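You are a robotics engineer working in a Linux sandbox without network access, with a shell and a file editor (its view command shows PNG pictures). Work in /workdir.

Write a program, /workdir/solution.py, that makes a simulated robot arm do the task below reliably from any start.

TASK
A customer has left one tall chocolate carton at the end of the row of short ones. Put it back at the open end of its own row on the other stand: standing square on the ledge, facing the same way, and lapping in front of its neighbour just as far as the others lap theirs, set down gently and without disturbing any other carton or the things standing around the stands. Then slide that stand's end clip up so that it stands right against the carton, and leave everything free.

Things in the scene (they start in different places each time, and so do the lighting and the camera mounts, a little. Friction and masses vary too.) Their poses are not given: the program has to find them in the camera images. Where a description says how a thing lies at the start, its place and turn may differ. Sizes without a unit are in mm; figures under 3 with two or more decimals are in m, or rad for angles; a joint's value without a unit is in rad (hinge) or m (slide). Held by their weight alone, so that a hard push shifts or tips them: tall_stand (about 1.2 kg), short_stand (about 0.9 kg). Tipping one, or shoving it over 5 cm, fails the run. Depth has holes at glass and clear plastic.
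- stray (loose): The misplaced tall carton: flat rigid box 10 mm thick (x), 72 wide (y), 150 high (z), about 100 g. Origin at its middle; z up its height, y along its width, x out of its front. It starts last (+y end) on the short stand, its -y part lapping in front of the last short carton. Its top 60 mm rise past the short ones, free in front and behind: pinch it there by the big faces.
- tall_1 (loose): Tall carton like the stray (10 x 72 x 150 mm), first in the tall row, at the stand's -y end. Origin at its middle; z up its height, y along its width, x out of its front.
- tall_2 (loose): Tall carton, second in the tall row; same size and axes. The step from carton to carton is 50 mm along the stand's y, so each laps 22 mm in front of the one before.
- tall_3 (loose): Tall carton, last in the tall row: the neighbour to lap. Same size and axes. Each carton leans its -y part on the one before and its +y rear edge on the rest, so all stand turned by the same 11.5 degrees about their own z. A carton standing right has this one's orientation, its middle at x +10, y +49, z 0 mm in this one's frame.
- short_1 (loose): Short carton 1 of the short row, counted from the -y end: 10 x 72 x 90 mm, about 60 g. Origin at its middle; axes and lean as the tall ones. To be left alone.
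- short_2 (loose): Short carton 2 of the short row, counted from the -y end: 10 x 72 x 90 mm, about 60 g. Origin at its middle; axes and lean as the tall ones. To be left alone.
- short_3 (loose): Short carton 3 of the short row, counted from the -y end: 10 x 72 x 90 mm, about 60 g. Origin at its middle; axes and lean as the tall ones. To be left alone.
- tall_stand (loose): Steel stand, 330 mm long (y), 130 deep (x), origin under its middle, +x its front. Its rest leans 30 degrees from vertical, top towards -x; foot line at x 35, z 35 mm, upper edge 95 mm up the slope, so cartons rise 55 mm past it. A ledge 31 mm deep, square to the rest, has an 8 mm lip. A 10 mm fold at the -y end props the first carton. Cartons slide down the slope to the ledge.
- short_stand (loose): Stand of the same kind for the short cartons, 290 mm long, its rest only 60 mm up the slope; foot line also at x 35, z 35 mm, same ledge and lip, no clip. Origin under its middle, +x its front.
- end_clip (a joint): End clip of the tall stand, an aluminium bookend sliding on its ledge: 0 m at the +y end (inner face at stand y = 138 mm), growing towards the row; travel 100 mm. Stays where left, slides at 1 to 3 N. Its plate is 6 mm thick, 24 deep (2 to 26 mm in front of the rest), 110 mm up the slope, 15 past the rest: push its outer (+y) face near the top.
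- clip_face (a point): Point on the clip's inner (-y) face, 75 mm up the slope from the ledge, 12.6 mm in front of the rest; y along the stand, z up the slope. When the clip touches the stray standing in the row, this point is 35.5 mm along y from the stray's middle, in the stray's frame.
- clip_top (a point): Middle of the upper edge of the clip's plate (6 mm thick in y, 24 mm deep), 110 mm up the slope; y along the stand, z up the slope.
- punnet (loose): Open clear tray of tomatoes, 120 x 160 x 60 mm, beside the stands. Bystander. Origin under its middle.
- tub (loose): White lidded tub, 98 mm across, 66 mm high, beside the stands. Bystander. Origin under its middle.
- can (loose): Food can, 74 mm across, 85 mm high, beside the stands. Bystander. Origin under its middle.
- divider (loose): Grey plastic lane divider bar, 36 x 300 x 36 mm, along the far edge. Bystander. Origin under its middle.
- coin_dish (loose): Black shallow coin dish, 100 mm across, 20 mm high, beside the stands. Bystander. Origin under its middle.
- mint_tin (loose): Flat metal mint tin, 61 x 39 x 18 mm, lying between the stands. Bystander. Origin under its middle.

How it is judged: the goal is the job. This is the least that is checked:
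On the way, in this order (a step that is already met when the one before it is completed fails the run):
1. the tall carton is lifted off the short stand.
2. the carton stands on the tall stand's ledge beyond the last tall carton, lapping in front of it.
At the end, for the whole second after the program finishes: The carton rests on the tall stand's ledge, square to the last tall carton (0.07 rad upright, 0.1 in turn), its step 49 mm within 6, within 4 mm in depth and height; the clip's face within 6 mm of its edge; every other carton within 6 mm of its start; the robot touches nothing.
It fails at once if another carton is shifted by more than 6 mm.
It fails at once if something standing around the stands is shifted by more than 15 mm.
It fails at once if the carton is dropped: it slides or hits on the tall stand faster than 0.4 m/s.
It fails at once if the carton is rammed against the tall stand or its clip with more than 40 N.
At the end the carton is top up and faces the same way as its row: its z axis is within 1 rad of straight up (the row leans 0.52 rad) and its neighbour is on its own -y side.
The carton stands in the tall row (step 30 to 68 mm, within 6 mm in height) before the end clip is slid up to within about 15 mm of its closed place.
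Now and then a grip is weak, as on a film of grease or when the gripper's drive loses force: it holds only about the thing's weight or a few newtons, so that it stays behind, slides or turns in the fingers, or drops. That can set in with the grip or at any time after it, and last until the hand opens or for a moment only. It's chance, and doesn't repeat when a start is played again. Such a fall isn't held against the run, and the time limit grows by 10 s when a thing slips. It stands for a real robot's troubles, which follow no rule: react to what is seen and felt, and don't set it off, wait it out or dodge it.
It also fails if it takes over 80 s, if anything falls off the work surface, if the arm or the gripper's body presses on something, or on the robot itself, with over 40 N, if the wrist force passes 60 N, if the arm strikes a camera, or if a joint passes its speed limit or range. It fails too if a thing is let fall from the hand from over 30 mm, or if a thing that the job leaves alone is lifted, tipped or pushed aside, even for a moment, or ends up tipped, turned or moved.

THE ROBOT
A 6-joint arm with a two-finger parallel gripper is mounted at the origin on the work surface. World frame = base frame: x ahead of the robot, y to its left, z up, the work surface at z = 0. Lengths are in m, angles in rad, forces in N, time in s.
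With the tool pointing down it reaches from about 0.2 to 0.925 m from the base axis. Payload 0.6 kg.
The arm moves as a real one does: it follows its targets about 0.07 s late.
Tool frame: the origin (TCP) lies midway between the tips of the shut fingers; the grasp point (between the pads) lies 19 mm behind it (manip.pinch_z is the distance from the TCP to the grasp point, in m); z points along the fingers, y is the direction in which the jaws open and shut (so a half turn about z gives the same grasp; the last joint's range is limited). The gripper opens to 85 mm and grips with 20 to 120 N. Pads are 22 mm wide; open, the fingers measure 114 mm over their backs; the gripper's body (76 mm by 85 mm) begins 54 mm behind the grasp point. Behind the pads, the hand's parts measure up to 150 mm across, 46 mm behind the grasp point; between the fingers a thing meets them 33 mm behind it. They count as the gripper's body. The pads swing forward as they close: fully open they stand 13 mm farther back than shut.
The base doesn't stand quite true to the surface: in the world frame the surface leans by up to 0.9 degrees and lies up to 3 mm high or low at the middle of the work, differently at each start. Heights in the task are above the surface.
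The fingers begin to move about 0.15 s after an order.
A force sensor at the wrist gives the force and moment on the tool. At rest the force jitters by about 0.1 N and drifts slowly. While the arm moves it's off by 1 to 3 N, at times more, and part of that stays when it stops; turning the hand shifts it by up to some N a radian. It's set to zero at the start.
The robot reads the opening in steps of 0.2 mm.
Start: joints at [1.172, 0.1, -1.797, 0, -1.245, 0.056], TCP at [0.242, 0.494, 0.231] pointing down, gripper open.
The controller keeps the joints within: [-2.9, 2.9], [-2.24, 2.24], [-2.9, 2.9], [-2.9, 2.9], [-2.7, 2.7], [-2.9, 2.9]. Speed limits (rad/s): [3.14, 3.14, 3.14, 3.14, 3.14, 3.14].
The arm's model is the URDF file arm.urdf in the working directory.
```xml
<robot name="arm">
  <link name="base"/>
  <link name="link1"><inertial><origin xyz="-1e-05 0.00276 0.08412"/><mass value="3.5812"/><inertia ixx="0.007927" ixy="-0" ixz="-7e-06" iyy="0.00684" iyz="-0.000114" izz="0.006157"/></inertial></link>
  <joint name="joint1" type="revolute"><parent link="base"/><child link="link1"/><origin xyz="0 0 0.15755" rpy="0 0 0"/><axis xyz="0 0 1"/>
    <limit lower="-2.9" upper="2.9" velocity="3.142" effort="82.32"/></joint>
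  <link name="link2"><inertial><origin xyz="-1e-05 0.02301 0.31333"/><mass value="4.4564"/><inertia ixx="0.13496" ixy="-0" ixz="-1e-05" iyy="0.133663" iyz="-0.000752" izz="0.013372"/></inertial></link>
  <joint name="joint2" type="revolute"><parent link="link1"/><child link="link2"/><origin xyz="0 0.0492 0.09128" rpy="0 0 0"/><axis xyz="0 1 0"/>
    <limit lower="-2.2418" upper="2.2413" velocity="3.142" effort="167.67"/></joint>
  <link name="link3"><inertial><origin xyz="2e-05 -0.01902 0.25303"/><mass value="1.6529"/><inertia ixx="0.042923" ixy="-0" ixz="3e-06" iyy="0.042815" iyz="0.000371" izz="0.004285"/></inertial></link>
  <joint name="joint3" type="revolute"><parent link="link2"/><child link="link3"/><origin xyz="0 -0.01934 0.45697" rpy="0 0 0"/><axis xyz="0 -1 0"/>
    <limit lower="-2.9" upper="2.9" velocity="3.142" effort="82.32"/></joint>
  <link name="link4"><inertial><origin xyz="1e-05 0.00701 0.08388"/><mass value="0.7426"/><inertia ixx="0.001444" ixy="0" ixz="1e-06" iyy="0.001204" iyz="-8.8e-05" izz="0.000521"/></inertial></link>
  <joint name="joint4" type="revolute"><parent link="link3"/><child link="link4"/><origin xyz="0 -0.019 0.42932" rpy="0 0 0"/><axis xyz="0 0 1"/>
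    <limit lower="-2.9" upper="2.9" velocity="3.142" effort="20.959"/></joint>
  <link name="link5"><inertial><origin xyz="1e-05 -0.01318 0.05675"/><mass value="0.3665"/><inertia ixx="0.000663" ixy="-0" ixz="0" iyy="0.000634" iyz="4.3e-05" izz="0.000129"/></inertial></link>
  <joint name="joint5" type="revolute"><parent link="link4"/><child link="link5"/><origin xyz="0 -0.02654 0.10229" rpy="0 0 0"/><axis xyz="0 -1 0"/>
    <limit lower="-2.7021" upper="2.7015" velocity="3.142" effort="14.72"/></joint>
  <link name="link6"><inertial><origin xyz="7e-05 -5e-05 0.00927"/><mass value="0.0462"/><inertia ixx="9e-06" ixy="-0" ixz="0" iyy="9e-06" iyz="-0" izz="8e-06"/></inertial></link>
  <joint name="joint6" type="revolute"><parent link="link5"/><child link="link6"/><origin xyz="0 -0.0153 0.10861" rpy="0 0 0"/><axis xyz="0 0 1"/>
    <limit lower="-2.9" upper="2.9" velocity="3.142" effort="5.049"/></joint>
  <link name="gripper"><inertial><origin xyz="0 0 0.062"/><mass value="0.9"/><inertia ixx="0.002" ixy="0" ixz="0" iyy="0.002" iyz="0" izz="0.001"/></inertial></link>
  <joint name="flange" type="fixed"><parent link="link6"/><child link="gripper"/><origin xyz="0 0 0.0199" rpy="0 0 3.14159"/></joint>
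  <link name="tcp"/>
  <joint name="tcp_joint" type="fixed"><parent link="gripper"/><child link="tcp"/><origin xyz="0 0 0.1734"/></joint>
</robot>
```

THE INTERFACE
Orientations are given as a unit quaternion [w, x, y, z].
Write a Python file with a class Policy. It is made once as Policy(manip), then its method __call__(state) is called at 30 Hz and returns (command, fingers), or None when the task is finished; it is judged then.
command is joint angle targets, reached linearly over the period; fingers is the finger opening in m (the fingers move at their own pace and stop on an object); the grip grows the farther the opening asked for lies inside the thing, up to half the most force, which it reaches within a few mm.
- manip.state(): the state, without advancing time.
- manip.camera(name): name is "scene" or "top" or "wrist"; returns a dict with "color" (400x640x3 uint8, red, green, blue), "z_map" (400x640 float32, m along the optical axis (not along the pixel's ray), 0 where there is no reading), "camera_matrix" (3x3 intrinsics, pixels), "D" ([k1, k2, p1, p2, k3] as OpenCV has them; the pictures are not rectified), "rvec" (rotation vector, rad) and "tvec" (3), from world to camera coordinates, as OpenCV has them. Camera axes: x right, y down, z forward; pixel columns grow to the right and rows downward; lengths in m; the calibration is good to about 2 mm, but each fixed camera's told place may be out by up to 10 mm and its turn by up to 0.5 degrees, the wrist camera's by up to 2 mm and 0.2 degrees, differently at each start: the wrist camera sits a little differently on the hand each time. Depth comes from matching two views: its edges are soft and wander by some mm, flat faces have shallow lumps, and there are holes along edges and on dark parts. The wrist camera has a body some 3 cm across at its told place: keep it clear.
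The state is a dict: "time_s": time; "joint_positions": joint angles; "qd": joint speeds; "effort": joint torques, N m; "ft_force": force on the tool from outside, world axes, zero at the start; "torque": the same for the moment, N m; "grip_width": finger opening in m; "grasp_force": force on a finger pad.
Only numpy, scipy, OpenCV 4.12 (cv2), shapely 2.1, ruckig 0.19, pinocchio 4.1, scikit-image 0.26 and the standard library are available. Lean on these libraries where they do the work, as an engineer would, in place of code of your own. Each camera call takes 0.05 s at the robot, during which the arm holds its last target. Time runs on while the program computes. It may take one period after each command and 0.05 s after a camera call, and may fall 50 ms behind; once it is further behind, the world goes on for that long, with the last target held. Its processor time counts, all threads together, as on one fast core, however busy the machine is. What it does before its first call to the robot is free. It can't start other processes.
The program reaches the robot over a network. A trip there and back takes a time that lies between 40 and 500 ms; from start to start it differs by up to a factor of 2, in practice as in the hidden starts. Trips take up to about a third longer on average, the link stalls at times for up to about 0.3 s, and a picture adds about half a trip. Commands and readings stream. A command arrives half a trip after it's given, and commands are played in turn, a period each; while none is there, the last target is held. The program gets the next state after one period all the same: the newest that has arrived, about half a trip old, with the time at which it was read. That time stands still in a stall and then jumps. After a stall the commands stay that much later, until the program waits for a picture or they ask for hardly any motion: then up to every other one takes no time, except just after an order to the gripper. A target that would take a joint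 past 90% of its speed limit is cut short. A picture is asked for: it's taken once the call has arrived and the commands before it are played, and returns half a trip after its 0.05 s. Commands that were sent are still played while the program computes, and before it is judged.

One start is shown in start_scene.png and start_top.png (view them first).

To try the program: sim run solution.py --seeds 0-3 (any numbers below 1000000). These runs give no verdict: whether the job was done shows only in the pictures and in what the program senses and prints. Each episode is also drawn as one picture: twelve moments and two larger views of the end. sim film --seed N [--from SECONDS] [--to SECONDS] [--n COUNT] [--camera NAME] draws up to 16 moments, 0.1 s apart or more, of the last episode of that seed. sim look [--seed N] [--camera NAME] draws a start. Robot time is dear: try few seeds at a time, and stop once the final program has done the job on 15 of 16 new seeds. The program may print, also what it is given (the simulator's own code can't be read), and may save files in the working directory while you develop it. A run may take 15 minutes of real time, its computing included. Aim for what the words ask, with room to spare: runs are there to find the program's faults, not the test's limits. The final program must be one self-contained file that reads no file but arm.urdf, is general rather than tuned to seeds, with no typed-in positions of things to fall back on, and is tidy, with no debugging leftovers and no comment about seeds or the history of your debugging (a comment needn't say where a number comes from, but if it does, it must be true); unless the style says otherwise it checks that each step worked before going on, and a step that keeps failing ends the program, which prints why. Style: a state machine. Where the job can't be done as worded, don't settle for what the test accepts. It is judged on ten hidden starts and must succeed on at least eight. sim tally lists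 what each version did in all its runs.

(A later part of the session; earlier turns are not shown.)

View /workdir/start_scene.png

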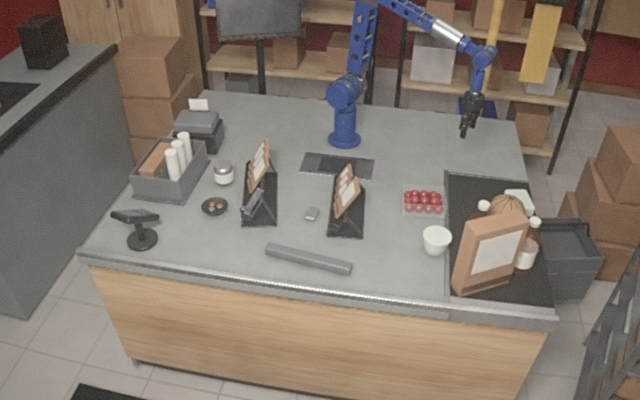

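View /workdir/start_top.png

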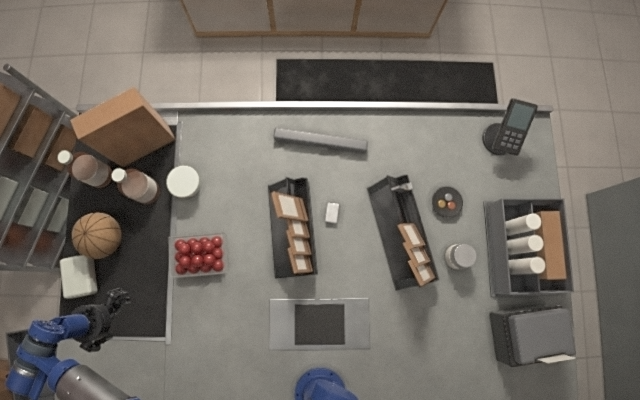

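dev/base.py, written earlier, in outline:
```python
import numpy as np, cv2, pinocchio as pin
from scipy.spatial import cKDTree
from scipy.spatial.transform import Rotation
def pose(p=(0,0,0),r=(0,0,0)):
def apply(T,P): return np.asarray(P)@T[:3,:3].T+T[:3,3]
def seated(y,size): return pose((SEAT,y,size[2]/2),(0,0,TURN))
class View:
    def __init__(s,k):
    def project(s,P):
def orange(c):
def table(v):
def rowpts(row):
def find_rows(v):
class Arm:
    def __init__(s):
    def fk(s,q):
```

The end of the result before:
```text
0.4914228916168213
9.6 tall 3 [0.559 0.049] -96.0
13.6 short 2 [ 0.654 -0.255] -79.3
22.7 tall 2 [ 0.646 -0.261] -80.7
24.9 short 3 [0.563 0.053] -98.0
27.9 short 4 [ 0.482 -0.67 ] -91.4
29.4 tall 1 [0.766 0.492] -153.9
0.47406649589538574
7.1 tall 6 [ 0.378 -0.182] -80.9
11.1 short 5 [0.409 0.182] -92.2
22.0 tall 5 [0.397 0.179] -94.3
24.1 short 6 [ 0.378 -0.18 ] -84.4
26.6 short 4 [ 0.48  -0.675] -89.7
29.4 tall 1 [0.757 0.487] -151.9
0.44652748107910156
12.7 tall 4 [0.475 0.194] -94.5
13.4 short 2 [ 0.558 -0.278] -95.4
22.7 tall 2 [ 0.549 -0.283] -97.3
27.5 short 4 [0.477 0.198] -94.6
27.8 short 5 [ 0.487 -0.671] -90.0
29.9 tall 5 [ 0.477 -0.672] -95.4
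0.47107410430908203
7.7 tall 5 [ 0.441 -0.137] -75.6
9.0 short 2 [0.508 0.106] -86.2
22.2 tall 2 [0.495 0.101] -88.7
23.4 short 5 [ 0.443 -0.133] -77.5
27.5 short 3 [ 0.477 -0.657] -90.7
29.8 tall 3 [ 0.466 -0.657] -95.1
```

```bash
cd /workdir; rm data/none 2>/dev/null; cat dev/base.py > dev/look.py; cat >> dev/look.py <<'E'
import pickle,time
CAM=np.array([[-0.002,-0.9521,-0.3057,0.0781],[1,-0.002,-0.0004,0.003],[-0.0003,-0.3057,0.9521,-0.1428],[0,0,0,1]])
DOWN=np.array([[0,1,0,0],[1,0,0,0],[0,0,-1,0],[0,0,0,1.]])
class Policy:
    def __init__(s,m): s.m=m;s.arm=Arm();s.g=s.run();s.w=.085;s.log=[]
    def __call__(s,st):
        s.st=st
        return next(s.g,None)
    def move(s,T):
        q=s.arm.ik(T,s.q);n=int(max(.8,np.abs(q-s.q).max()*1.6)*30);q0=s.q
        for i in range(1,n+1):
            t=i/n;s.q=q0+(q-q0)*(10*t**3-15*t**4+6*t**5);yield s.q,s.w
            s.log.append((s.st,s.q))
        for i in range(8): yield s.q,s.w; s.log.append((s.st,s.q))
    def run(s):
        s.q=s.st['joint_positions'];top=s.m.camera('top');r=find_rows(View(top));d={'top':top}
        T=s.arm.fk(s.q);T[2,3]=.33;yield from s.move(T)
        for name in ('short','tall'):
            F=[x for x in r if x[1]==name][0][3];d[name]=F
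            C=F@SLOPE@seated(0,TALL);y=0 if name=='short' else .04
            for k,(tilt,dist) in enumerate(((0,.17),(.5,.15))):
                T=F@pose((0,y,.11))@pose(r=(0,tilt,0))@pose((0,0,dist))@DOWN
                yield from s.move(T);d[name,k]=s.m.camera('wrist');d[name,k,'q']=s.q
            s.w=.04 if name=='short' else 0
            yield from s.move(F@pose((0,y,.3))@DOWN)
            T=C@pose((0,.01+y*1.25,.075+.04))@DOWN
            yield from s.move(T);d[name,2]=s.m.camera('wrist');d[name,2,'q']=s.q;print(s.q)
            yield from s.move(F@pose((0,y,.3))@DOWN)
        d['log']=s.log
        pickle.dump(d,open('/workdir/data/l_%d.pkl'%(time.time()*1000),'wb'))
E
sim run dev/look.py --seeds 0-1; cat > dev/c.py <<'E'
import sys;sys.path.insert(0,'dev')
from base import *
import pickle,glob
for j,p in enumerate(sorted(glob.glob('data/l_*'))):
    d=pickle.load(open(p,'rb'));rows=[]
    for n in ('short','tall'):
      rows=[]
      for k in range(3):
        v=View(d[n,k]);h=cv2.applyColorMap(np.clip((v.P[...,2]+.02)/.22*255,0,255).astype(np.uint8),cv2.COLORMAP_TURBO);h[v.z==0]=0
        rows.append(np.hstack([v.color[...,::-1],h]))
      cv2.imwrite(f'm{j}{n}.png',np.vstack(rows))
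E
python3 dev/c.py
```

View /workdir/m0short.png

View /workdir/m0tall.png

View /workdir/m1tall.png

```text
seed 0: ran (18.96 s, 0.53 s of it while the program computed)
  peaks (forces smoothed over 0.04 s; joint_speed as a share of its limit): {'wrist_N': 2.06, 'joint_speed': 0.38}
  printed:
    [-0.04934349  0.3166718  -1.71815278 -0.59249548 -1.05662345 -0.15100558]
    [ 0.41462887  0.44083401 -1.55198084 -0.45287402 -1.44230391  0.44557703]
seed 1: ran (18.08 s, 0.5 s of it while the program computed)
  peaks (forces smoothed over 0.04 s; joint_speed as a share of its limit): {'wrist_N': 2.54, 'joint_speed': 0.38}
  printed:
    [ 0.59426119  0.24171159 -1.80337104 -0.45389737 -1.39842495  0.4751882 ]
    [ 0.23498298 -0.04355474 -2.13508554 -0.58966109 -1.11755981  0.06560778]
seed 0 drawn, picture: /workdir/pics/film_6_0.png
seed 1 drawn, picture: /workdir/pics/film_6_1.png
2 run
```

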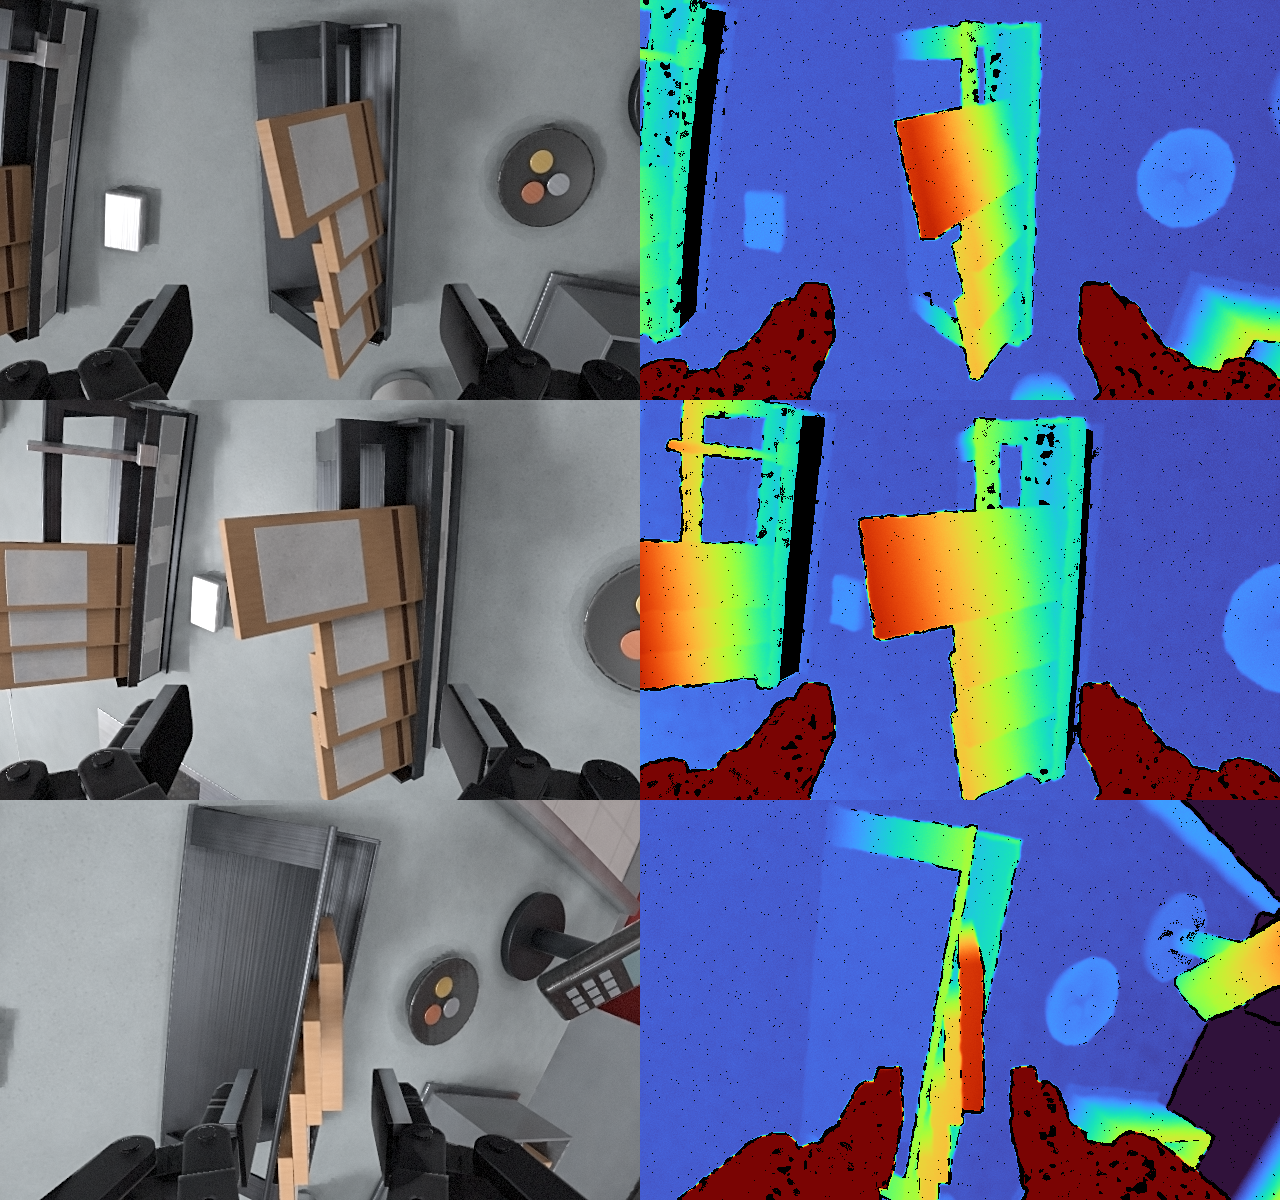

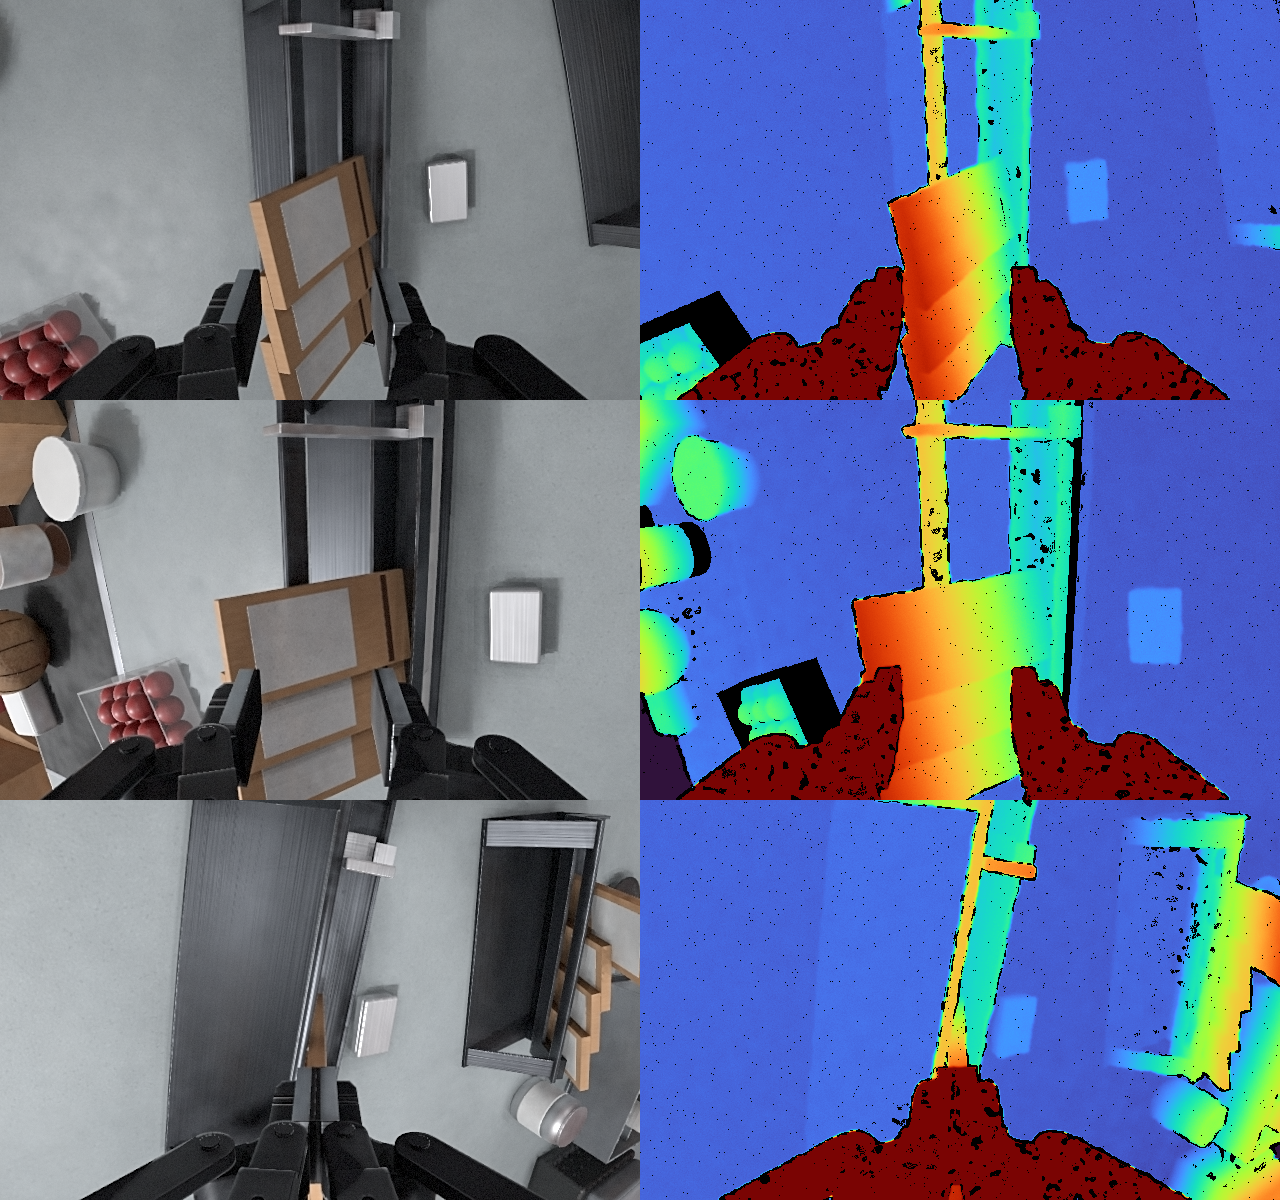

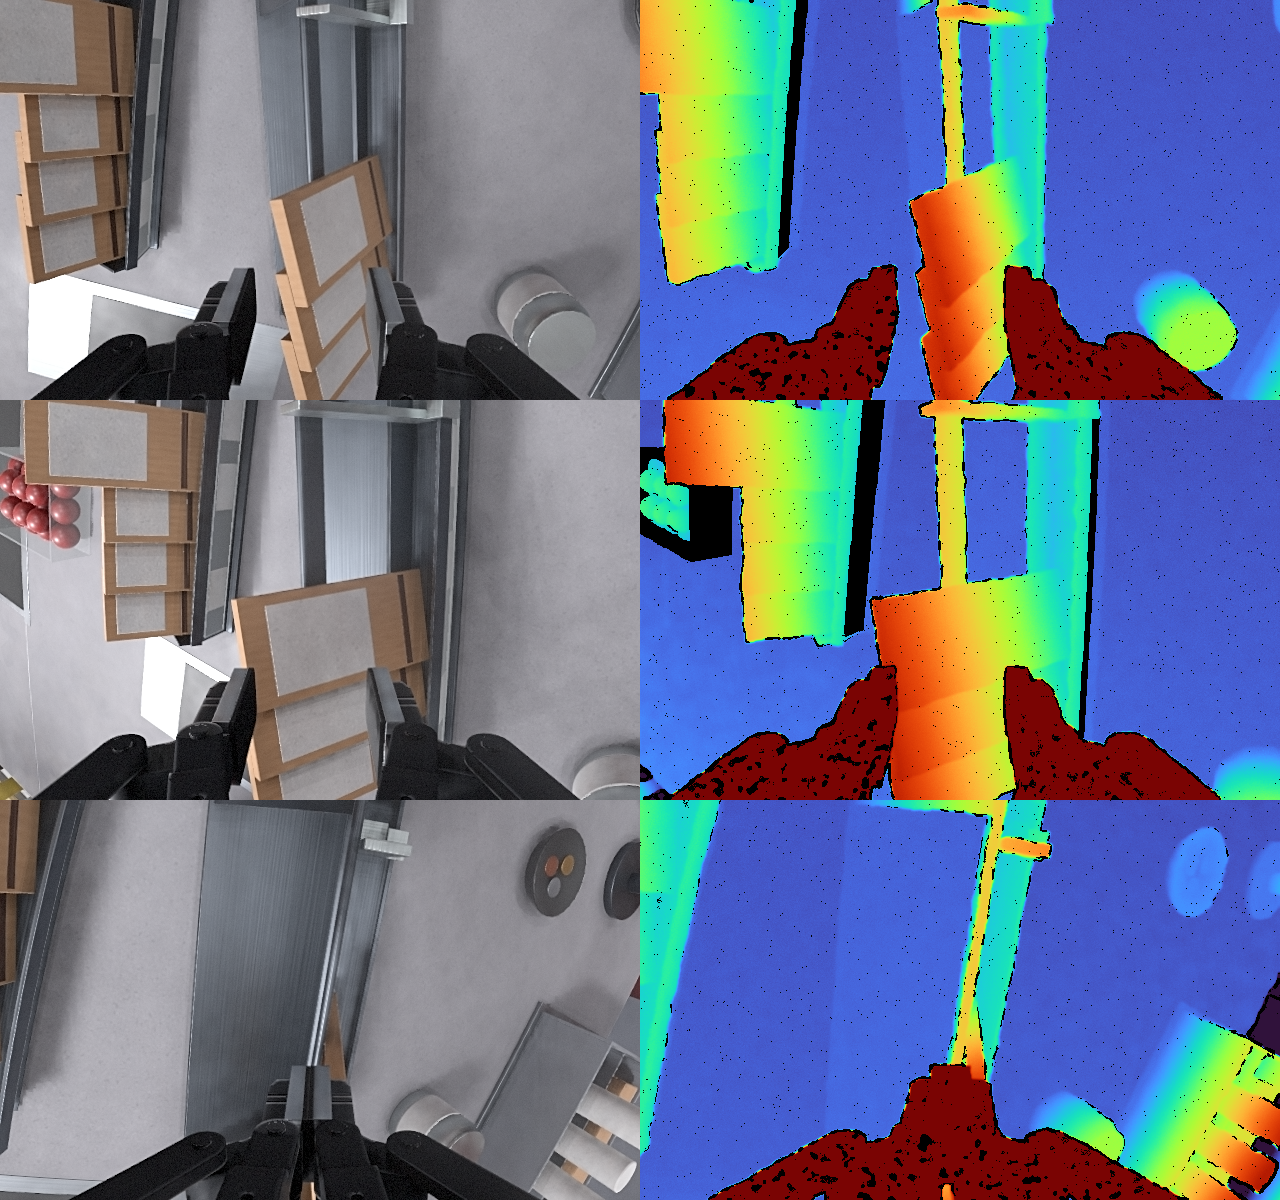

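```bash
cd /workdir; cat > dev/fit.py <<'E'
from base import *
def cast(origin,dirs,boxes):
    best=np.full(len(dirs),np.inf);idx=np.full(len(dirs),-1)
    for i,(T,s) in enumerate(boxes):
        o=apply(inv(T),origin);d=dirs@T[:3,:3];d=np.where(np.abs(d)<1e-9,1e-9,d)
        a,b=(-s/2-o)/d,(s/2-o)/d
        t0,t1=np.minimum(a,b).max(1),np.maximum(a,b).min(1)
        h=(t0<t1)&(t0>0)&(t0<best);best[h]=t0[h];idx[h]=i
    return best,idx
def sample(img,uv):
    return cv2.remap(img,uv[...,0].astype(np.float32),uv[...,1].astype(np.float32),cv2.INTER_LINEAR,borderMode=cv2.BORDER_REPLICATE)
def outline(T,s,eye):
    e=apply(inv(T),eye);P=[];D=[]
    for k in range(3):
        i,j=(k+1)%3,(k+2)%3
        for a in (-1,1):
            for b in (-1,1):
                if (a*e[i]>s[i]/2)!=(b*e[j]>s[j]/2):
                    n=max(3,int(s[k]/.003));p=np.zeros((n,3));p[:,i]=a*s[i]/2;p[:,j]=b*s[j]/2
                    p[:,k]=np.linspace(-1,1,n)*(s[k]/2-.002);P.append(p);D.append(np.tile(T[:3,k],(n,1)))
    return apply(T,np.vstack(P)),np.vstack(D)
def edge_terms(v,boxes,others,reach):
    eye=v.T[:3,3];P=[];N=[]
    for T,s in boxes:
        p,d=outline(T,s,eye);n=np.cross(p-eye,d);n/=np.linalg.norm(n,axis=1,keepdims=True)
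        n*=np.sign(((p-T[:3,3])*n).sum(1))[:,None];P.append(p);N.append(n)
    P,N=np.vstack(P),np.vstack(N)
    uv=v.project(P);zc=apply(inv(v.T),P)[:,2]
    ok=(cast(eye,P+.002*N-eye,boxes+others)[1]<0)&(zc>.05)&(uv>4).all(1)&(uv<(635,395)).all(1)
    ok&=sample(v.near,uv[None])[0]>zc-.02
    total=ok.sum()
    if not total: return P[ok],N[ok],np.zeros(0),0
    P,N,zc=P[ok],N[ok],zc[ok]
    px=zc/v.K[0,0]
    t=np.arange(-reach-3,reach+3.1,.5)
    prof=sample(v.rgb,v.project(P[:,None]+N[:,None]*(px[:,None]*t)[...,None]))
    warm=(prof[...,0]-prof[...,2])/(prof.sum(-1)+30)
    drop=warm[:,:-12]-warm[:,12:]
    grad=np.linalg.norm(prof[:,5:-7]-prof[:,7:-5],axis=-1)
    fine=np.clip(warm[:,4:-8]-warm[:,8:-4],0,None)
    score=np.where(drop>.07,fine*grad,0)
    k=score.argmax(1);r=np.arange(len(k))
    win=np.abs(np.arange(score.shape[1])-k[:,None])<=3
    w=grad**2*win
    off=(w*t[6:-6]).sum(1)/(w.sum(1)+1e-9)*px
    ok=(score[r,k]>0)&(k>0)&(k<score.shape[1]-1)
    return P[ok],N[ok],off[ok],total
def face_terms(v,boxes,others):
    eye=v.T[:3,3];P=[];N=[]
    for T,s in boxes:
        e=apply(inv(T),eye)
        for k in range(3):
            if abs(e[k])-s[k]/2<.15*np.linalg.norm(e): continue
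            g=[np.linspace(-1,1,max(1,int(s[i]/.006)))*(s[i]/2-.005) if i!=k else [np.sign(e[k])*s[k]/2] for i in range(3)]
            p=np.stack(np.meshgrid(*g),-1).reshape(-1,3);P.append(apply(T,p));N.append(np.tile(T[:3,k]*np.sign(e[k]),(len(p),1)))
    P,N=np.vstack(P),np.vstack(N)
    uv=np.round(v.project(P)).astype(int)
    ok=(cast(eye,P-eye,boxes+others)[0]>.999)&(uv>=0).all(1)&(uv<(640,400)).all(1)
    P,N,uv=P[ok],N[ok],uv[ok];Q=v.P[uv[:,1],uv[:,0]]
    ok=np.linalg.norm(Q-P,axis=1)<.02
    return P[ok],N[ok],((Q-P)*N).sum(1)[ok]
def fit(views,T,parts,others=[],reaches=(14,10,6,4,3,3),fw=1):
    for reach in reaches:
        boxes=[(T@A,s) for A,s in parts];H=np.diag([1/.02**2]*3+[1/.1**2]*3);g=np.zeros(6);info=[]
        for v in views:
            e=edge_terms(v,boxes,others,reach);f=face_terms(v,boxes,others)
            for (P,N,r),sig,c in ((e[:3],.001,reach*.0003),(f,.004/fw,.001+reach*.0004)):
                J=np.c_[N,np.cross(P-T[:3,3],N)];w=1/(1+(r/c)**2)/sig**2
                H+=J.T@(J*w[:,None]);g+=J.T@(w*r)
            info.append((len(e[2]),int(e[3]),round(float(np.median(np.abs(e[2]))*1e3),2),round(float(np.median(e[2])*1e3),2),len(f[2]),round(float(np.median(f[2])*1e3),2),round(float(np.std(f[2])*1e3),2)))
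        x=np.linalg.solve(H,g);S=pose(r=x[3:]);T=T.copy();T[:3,:3]=S[:3,:3]@T[:3,:3];T[:3,3]+=x[:3]
    return T,info
def prep(k):
    v=View(k);v.rgb=cv2.GaussianBlur(v.color.astype(np.float32),(0,0),.7)
    v.near=cv2.erode(np.where(v.z>0,v.z,9).astype(np.float32),np.ones((7,7)));return v
def snap(v,T,row):
    M=rowpts(row);Q=v.P[::3,::3][(orange(v.color)&(v.z>0))[::3,::3]]
    mt=cKDTree(M)
    for lim in (.035,.025,.02,.015,.01,.01,.008,.008):
        d,i=mt.query(apply(inv(T),Q),distance_upper_bound=lim);k=d<lim
        T=pose((Q[k]-apply(T,M[i[k]])).mean(0))@T
    return T
def d6(A,B):
    E=inv(A)@B;return np.r_[E[:3,3]*1e3,np.degrees(Rotation.from_matrix(E[:3,:3]).as_rotvec())].round(2)
def draw(v,boxes):
    im=cv2.resize(v.color[...,::-1],None,fx=2,fy=2,interpolation=cv2.INTER_CUBIC)
    for T,s in boxes:
        for p in v.project(outline(T,s,v.T[:3,3])[0]): cv2.circle(im,tuple(int(x) for x in np.round(p*2+.5)),1,(0,255,0),-1)
    return im
E
cat > dev/d.py <<'E'
import sys;sys.path.insert(0,'dev')
from fit import *
import pickle,glob,time
np.set_printoptions(precision=2,suppress=True,linewidth=160)
arm=Arm()
for j,p in enumerate(sorted(glob.glob('data/l_*'))):
    d=pickle.load(open(p,'rb'));ims=[]
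    for n in ('short','tall'):
        V=[prep(d[n,k]) for k in range(3)];row=ROWS[n]
        print('tcp vs cmd',[d6(arm.fk(d[n,k,'q'])@np.array([[-0.002,-0.9521,-0.3057,0.0781],[1,-0.002,-0.0004,0.003],[-0.0003,-0.3057,0.9521,-0.1428],[0,0,0,1]]),V[k].T) for k in range(3)])
        F=snap(V[1],d[n],row);print('snap',d6(d[n],F));t=time.time()
        S,info=fit(V[1:2],F@SLOPE,row);print(n,d6(F@SLOPE,S),info,time.time()-t)
        S,info=fit(V,S,row);print(n,d6(F@SLOPE,S),info,'up',(S@inv(SLOPE))[2])
        B=[(S@A,s) for A,s in row]
        for vs in ([0],[1],[2],[0,1,2]):
            C,info=fit([V[i] for i in vs],B[-1][0],[(np.eye(4),TALL)],B[:-1]);print('  ',vs,d6(B[-1][0],C),info)
        ims.append(np.hstack([draw(v,B)[100:800,350:900] for v in V]))
        if n=='tall':
            v=V[1];Q=apply(inv(S),v.P[v.z>0]);k=(Q[:,0]>.02)&(Q[:,0]<.03)&(Q[:,2]>.04)&(Q[:,2]<.11)&(Q[:,1]>.06)&(Q[:,1]<.2)
            print('clip',np.percentile(Q[k]*1e3,[5,50,95],axis=0))
    cv2.imwrite(f'm{j}.png',np.vstack(ims))
    L=d['log'];t=np.array([s['time_s'] for s,q in L]);
    print(np.array([np.r_[s['time_s'],(s['joint_positions']-q)*1e3,s['ft_force']] for s,q in L[::15]]))
E
python3 dev/d.py
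```

View /workdir/m0.png

```text
tcp vs cmd [array([-0.45, -0.28,  0.08, -0.  , -0.01, -0.04]), array([-0.7 ,  0.04, -0.87,  0.05,  0.09, -0.02]), array([ 0.09, -0.33,  0.47, -0.03, -0.03,  0.  ])]
snap [ 8.02  6.76 -3.52  0.    0.    0.  ]
short [-3.38  4.51  5.76 -0.17  1.42  1.04] [(215, 243, 0.33, -0.12, 627, 0.28, 0.95)] 0.023627281188964844
short [-2.16  5.4   6.88  0.31  0.83  0.63] [(243, 252, 0.25, 0.0, 601, 0.11, 0.68), (231, 244, 0.26, -0.2, 625, -0.07, 1.24), (137, 141, 0.51, 0.46, 103, 0.77, 0.67)] up [-0.01 -0.    1.    0.  ]
   [0] [-0.07  0.27  0.35  0.19 -0.06  0.05] [(81, 81, 0.12, 0.01, 286, 0.04, 0.59)]
   [1] [-0.89  0.   -3.19 -0.11  1.56  0.39] [(117, 120, 0.33, -0.25, 285, 0.62, 1.23)]
   [2] [ 0.45  0.36  1.   -0.24 -0.37 -0.2 ] [(76, 77, 0.12, -0.02, 36, -0.04, 0.38)]
   [0, 1, 2] [-0.04  0.05  0.1   0.   -0.01 -0.63] [(82, 82, 0.2, 0.11, 286, -0.02, 0.69), (117, 121, 0.24, -0.22, 283, -0.44, 0.87), (74, 74, 0.23, 0.19, 36, 0.47, 0.56)]
tcp vs cmd [array([-0.09, -0.01,  0.47, -0.04, -0.01, -0.01]), array([ 0.16, -0.14, -0.51,  0.05,  0.03,  0.01]), array([ 0.45, -0.09, -0.11,  0.01, -0.03,  0.03])]
snap [ 2.78  1.33 -3.02  0.    0.   -0.  ]
tall [-1.93  0.93  5.58  0.17  1.15  1.2 ] [(102, 112, 0.19, -0.11, 508, 0.05, 1.17)] 0.015578031539916992
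tall [-1.71  1.07  8.05  0.23  0.79  1.14] [(150, 161, 0.57, -0.19, 584, 0.62, 0.87), (92, 116, 0.31, 0.04, 508, 0.41, 1.05), (48, 48, 0.38, -0.25, 16, 0.79, 0.86)] up [-0.01 -0.01  1.    0.  ]
   [0] [0.55 0.2  1.32 0.22 0.2  0.18] [(94, 97, 0.14, -0.06, 285, 0.09, 0.55)]
   [1] [ 0.16 -0.19 -2.59 -0.04  0.37 -0.08] [(84, 92, 0.12, -0.05, 271, 0.02, 1.03)]
   [2] [-1.37  1.31  2.57  0.71 -0.22 -1.4 ] [(48, 49, 0.07, 0.05, 15, -0.22, 0.78)]
   [0, 1, 2] [ 0.05 -0.08 -1.91  0.03  0.3   0.56] [(83, 96, 0.49, -0.05, 282, 0.56, 0.72), (84, 93, 0.24, -0.14, 270, 0.14, 0.66), (47, 47, 0.29, 0.14, 14, 0.73, 1.43)]
clip [[ 20.94 132.95  44.29]
 [ 23.78 134.97  79.88]
 [ 25.08 137.41 107.22]]
[[   0.88   -0.      0.02   -0.08    0.      0.13    0.01    0.02    0.04    0.01]
 [   1.37   -0.01   34.87  -94.28    0.01  126.7    -0.     -0.32    1.79   -2.02]
 [   1.83    0.01    0.31   -2.41   -0.      6.52   -0.01   -0.09    0.33    0.67]
 [   2.36   79.32  -18.55  -17.19    0.02   -1.46   30.06   -0.68    0.49   -0.75]
 [   2.84  340.64  -78.75  -73.04   -0.13   -6.82  129.52   -2.23    0.74    0.05]
 [   3.34  453.04 -104.61  -96.61    0.43   -8.62  171.73    1.29   -1.69   -1.39]
 [   3.83  282.51  -64.84  -60.64    0.4    -5.47  108.33    3.44   -1.37    1.03]
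 [   4.37   21.28   -4.59   -5.55    0.34   -0.88    9.96   -0.36   -1.06   -0.94]
 [   5.3    64.46  -96.08 -109.55 -101.62  106.88   58.35    0.75   -0.63   -0.21]
 [   5.8   103.15 -152.76 -171.6  -159.71  167.76   91.39    2.31   -1.05    0.86]
 [   6.7   -33.67   52.81   56.13   56.15  -53.62  -32.33    0.97   -0.55    0.18]
 [   7.24 -127.56  196.99  200.53  200.58 -190.88 -114.81    1.47    0.04   -1.86]
 [   7.74   -9.86    2.34   16.75   25.98  -16.79  -15.66    0.85   -0.18   -0.21]
 [   8.23 -193.81   53.21  280.34  401.52 -259.61 -244.92    0.7    -1.26    1.72]
 [   8.72   -9.69    4.87   12.99   22.    -13.98  -14.71    1.74    0.27   -0.04]
 [   9.6   137.59  -37.26 -201.85 -293.32  189.62  178.73    1.33   -0.7    -0.01]
 [  10.13   71.14  -20.19 -102.78 -151.32   97.63   93.32    1.78   -0.2    -2.69]
 [  10.65  -37.45   17.02   24.53   -0.31   -7.29  -61.23    1.25   -0.93    0.23]
 [  11.11 -254.39  120.43  168.62   -0.19  -50.25 -412.06    1.66   -4.09   -1.03]
 [  11.64  -30.29   15.69   21.09    1.12   -7.3   -57.14    0.94   -1.09    2.33]
 [  12.61  127.58  -16.45   18.33 -175.86    1.79  176.34    0.93   -0.23   -0.07]
 [  13.1   101.48  -13.19   15.35 -141.35    2.37  144.31    1.64    0.69   -0.8 ]
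 [  14.    -76.65   11.94  -16.99  106.44    6.73 -106.84    1.12   -0.97    0.24]
 [  14.48 -213.17   33.98  -48.38  287.09   17.95 -287.09    0.45   -0.84    0.34]
 [  15.01  -27.85  -28.45   -3.64   47.66    5.68  -22.38    0.7    -1.33   -0.19]
 [  15.49 -201.01 -187.45  -21.82  306.92   37.57 -144.69    0.07   -2.23    2.08]
 [  16.4     8.94    8.77    1.43  -15.98   -1.97    7.64    0.59   -1.03   -0.32]
 [  16.96  199.19  187.87   22.89 -309.28  -38.09  145.65    0.84   -1.48   -1.41]]
tcp vs cmd [array([-0.39, -0.06,  0.29, -0.03,  0.01, -0.04]), array([-0.62, -0.04, -0.28,  0.03,  0.05, -0.06]), array([ 0.73, -0.09, -0.17,  0.02, -0.05,  0.06])]
snap [16.1   6.72 -1.06  0.    0.    0.  ]
short [-2.51  5.7   4.34 -0.63  0.29  1.05] [(236, 240, 0.23, -0.11, 627, 0.16, 0.77)] 0.024486303329467773
short [-2.78  5.89  3.98 -0.54  0.1   0.81] [(250, 253, 0.31, -0.13, 600, 0.45, 0.63), (236, 240, 0.29, -0.08, 630, 0.83, 1.09), (119, 138, 0.35, -0.09, 80, 0.78, 0.84)] up [-0.   -0.02  1.    0.  ]
   [0] [ 0.54  0.2   0.97 -0.13  0.29  0.09] [(119, 119, 0.09, -0.02, 284, 0.13, 0.55)]
   [1] [ 0.53 -0.21  0.38 -0.2   0.17  0.62] [(121, 121, 0.16, -0.08, 286, 0.12, 0.67)]
   [2] [-0.37  0.89  0.36  0.81  0.14  0.01] [(69, 77, 0.06, -0.01, 33, -0.32, 1.01)]
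   [0, 1, 2] [ 0.15 -0.03  0.22 -0.13  0.05  0.45] [(119, 119, 0.24, -0.04, 286, 0.46, 0.51), (120, 121, 0.16, -0.14, 286, 0.53, 0.68), (61, 61, 0.21, -0.21, 11, 0.64, 0.21)]
tcp vs cmd [array([-0.26, -0.37,  0.26, -0.02, -0.02, -0.04]), array([-0.52,  0.15, -0.49,  0.03,  0.07, -0.02]), array([ 0.43, -0.32,  0.05, -0.01, -0.02,  0.04])]
snap [15.28  2.71 -0.58  0.    0.    0.  ]
tall [-2.24  0.33  5.43  0.11  0.7   2.69] [(117, 117, 0.22, -0.08, 480, 0.04, 1.17)] 0.016768455505371094
tall [-2.7   0.26  5.19  0.07  0.63  2.42] [(153, 154, 0.19, -0.05, 505, 0.2, 0.75), (111, 115, 0.17, -0.12, 484, 0.76, 0.94), (48, 48, 0.57, -0.27, 18, 0.74, 0.79)] up [-0.01 -0.02  1.    0.  ]
   [0] [ 0.29  0.09  0.69 -0.01  0.19 -0.17] [(95, 96, 0.11, -0.02, 283, 0.15, 0.6)]
   [1] [ 0.6  -0.06  0.34 -0.08  0.26  0.26] [(91, 92, 0.11, -0.07, 275, 0.04, 0.95)]
   [2] [0.89 2.64 0.01 2.55 0.15 2.47] [(45, 45, 0.29, 0.09, 15, -0.34, 1.31)]
   [0, 1, 2] [ 0.13 -0.05  0.15 -0.05  0.14  0.64] [(90, 91, 0.11, -0.01, 285, 0.24, 0.63), (90, 92, 0.11, -0.05, 274, 0.5, 0.91), (47, 47, 0.36, -0.06, 16, 0.72, 1.53)]
clip [[ 21.23 143.26  44.37]
 [ 24.7  145.42  78.2 ]
 [ 25.99 148.5  107.66]]
[[   0.8     0.      0.01   -0.08   -0.      0.13    0.      0.02    0.05   -0.02]
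 [   1.29   -0.01   37.54 -101.93    0.01  137.63   -0.01   -0.08   -0.03    0.06]
 [   1.83    0.     -0.39   -0.59   -0.      3.84   -0.01   -0.09    0.35    1.68]
 [   2.33  173.63    8.91   27.51    0.05  -19.01  -27.23   -0.64    0.8     0.49]
 [   2.78  443.9    24.61   70.52    0.53  -47.    -69.3    -0.59    1.84    4.07]
 [   3.33   63.39    5.1    10.09    0.13   -7.52  -10.87   -1.79   -1.01   -1.95]
 [   4.28   74.91  -14.51    4.02  -85.92    6.9    97.04   -0.97    0.46   -0.36]
 [   4.79  191.95  -38.9    11.45 -219.85   18.28  247.21   -1.67   -0.62    0.22]
 [   5.72  -11.09    2.39   -1.46   14.07    0.01  -15.96   -1.17   -0.11   -0.44]
 [   6.21 -280.23   63.62  -36.52  323.18   -1.15 -362.03   -1.14   -0.26   -0.14]
 [   6.72   -6.64    2.25   -1.63   11.02   -0.84  -13.85   -1.99   -0.85    1.17]
 [   7.22 -214.78 -162.84   20.16  291.09   15.99 -175.96   -1.45   -1.87   -0.36]
 [   7.72   -9.28   -4.19    0.87   14.31    2.04  -10.09   -0.55    1.38   -0.11]
 [   8.69  183.25  139.38  -16.39 -255.23  -13.96  154.08   -0.95    1.04   -0.78]
 [   9.2    51.53   38.13   -5.08  -74.25   -4.91   45.95    0.45   -0.18    2.35]
 [   9.68  112.01   10.18   18.53   -0.27   -9.26  156.51   -0.63    0.25    0.23]
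 [  10.13  277.88   25.75   46.63    0.32  -22.11  381.81    1.32    0.14    0.65]
 [  11.15    2.41   -1.62   -1.25   -1.48    1.38    1.82   -0.32    0.14   -0.24]
 [  11.68  219.29 -230.59 -170.43 -236.41  184.75  247.48   -1.91   -0.01   -0.37]
 [  12.18    1.01   -0.26   -2.68   -5.77    4.77    6.68   -0.72   -1.05   -0.5 ]
 [  13.12 -208.06  224.29  143.62  226.33 -151.73 -237.27   -0.61   -0.21   -0.45]
 [  13.62   -7.2     6.06    7.14   13.41   -9.25  -15.04   -1.54    0.36    0.26]
 [  14.1  -184.6    -4.5   133.71  250.19 -109.45 -216.33   -0.69   -0.19    0.86]
 [  14.61 -111.75   -2.49   79.31  150.1   -65.36 -131.24    0.41    1.34   -0.01]
 [  15.53   43.91    1.73  -32.16  -60.97   26.69   53.1    -0.56    0.13    0.27]
 [  16.03  268.32    8.44 -194.85 -363.25  158.88  314.28   -1.24    0.14   -0.38]]
```

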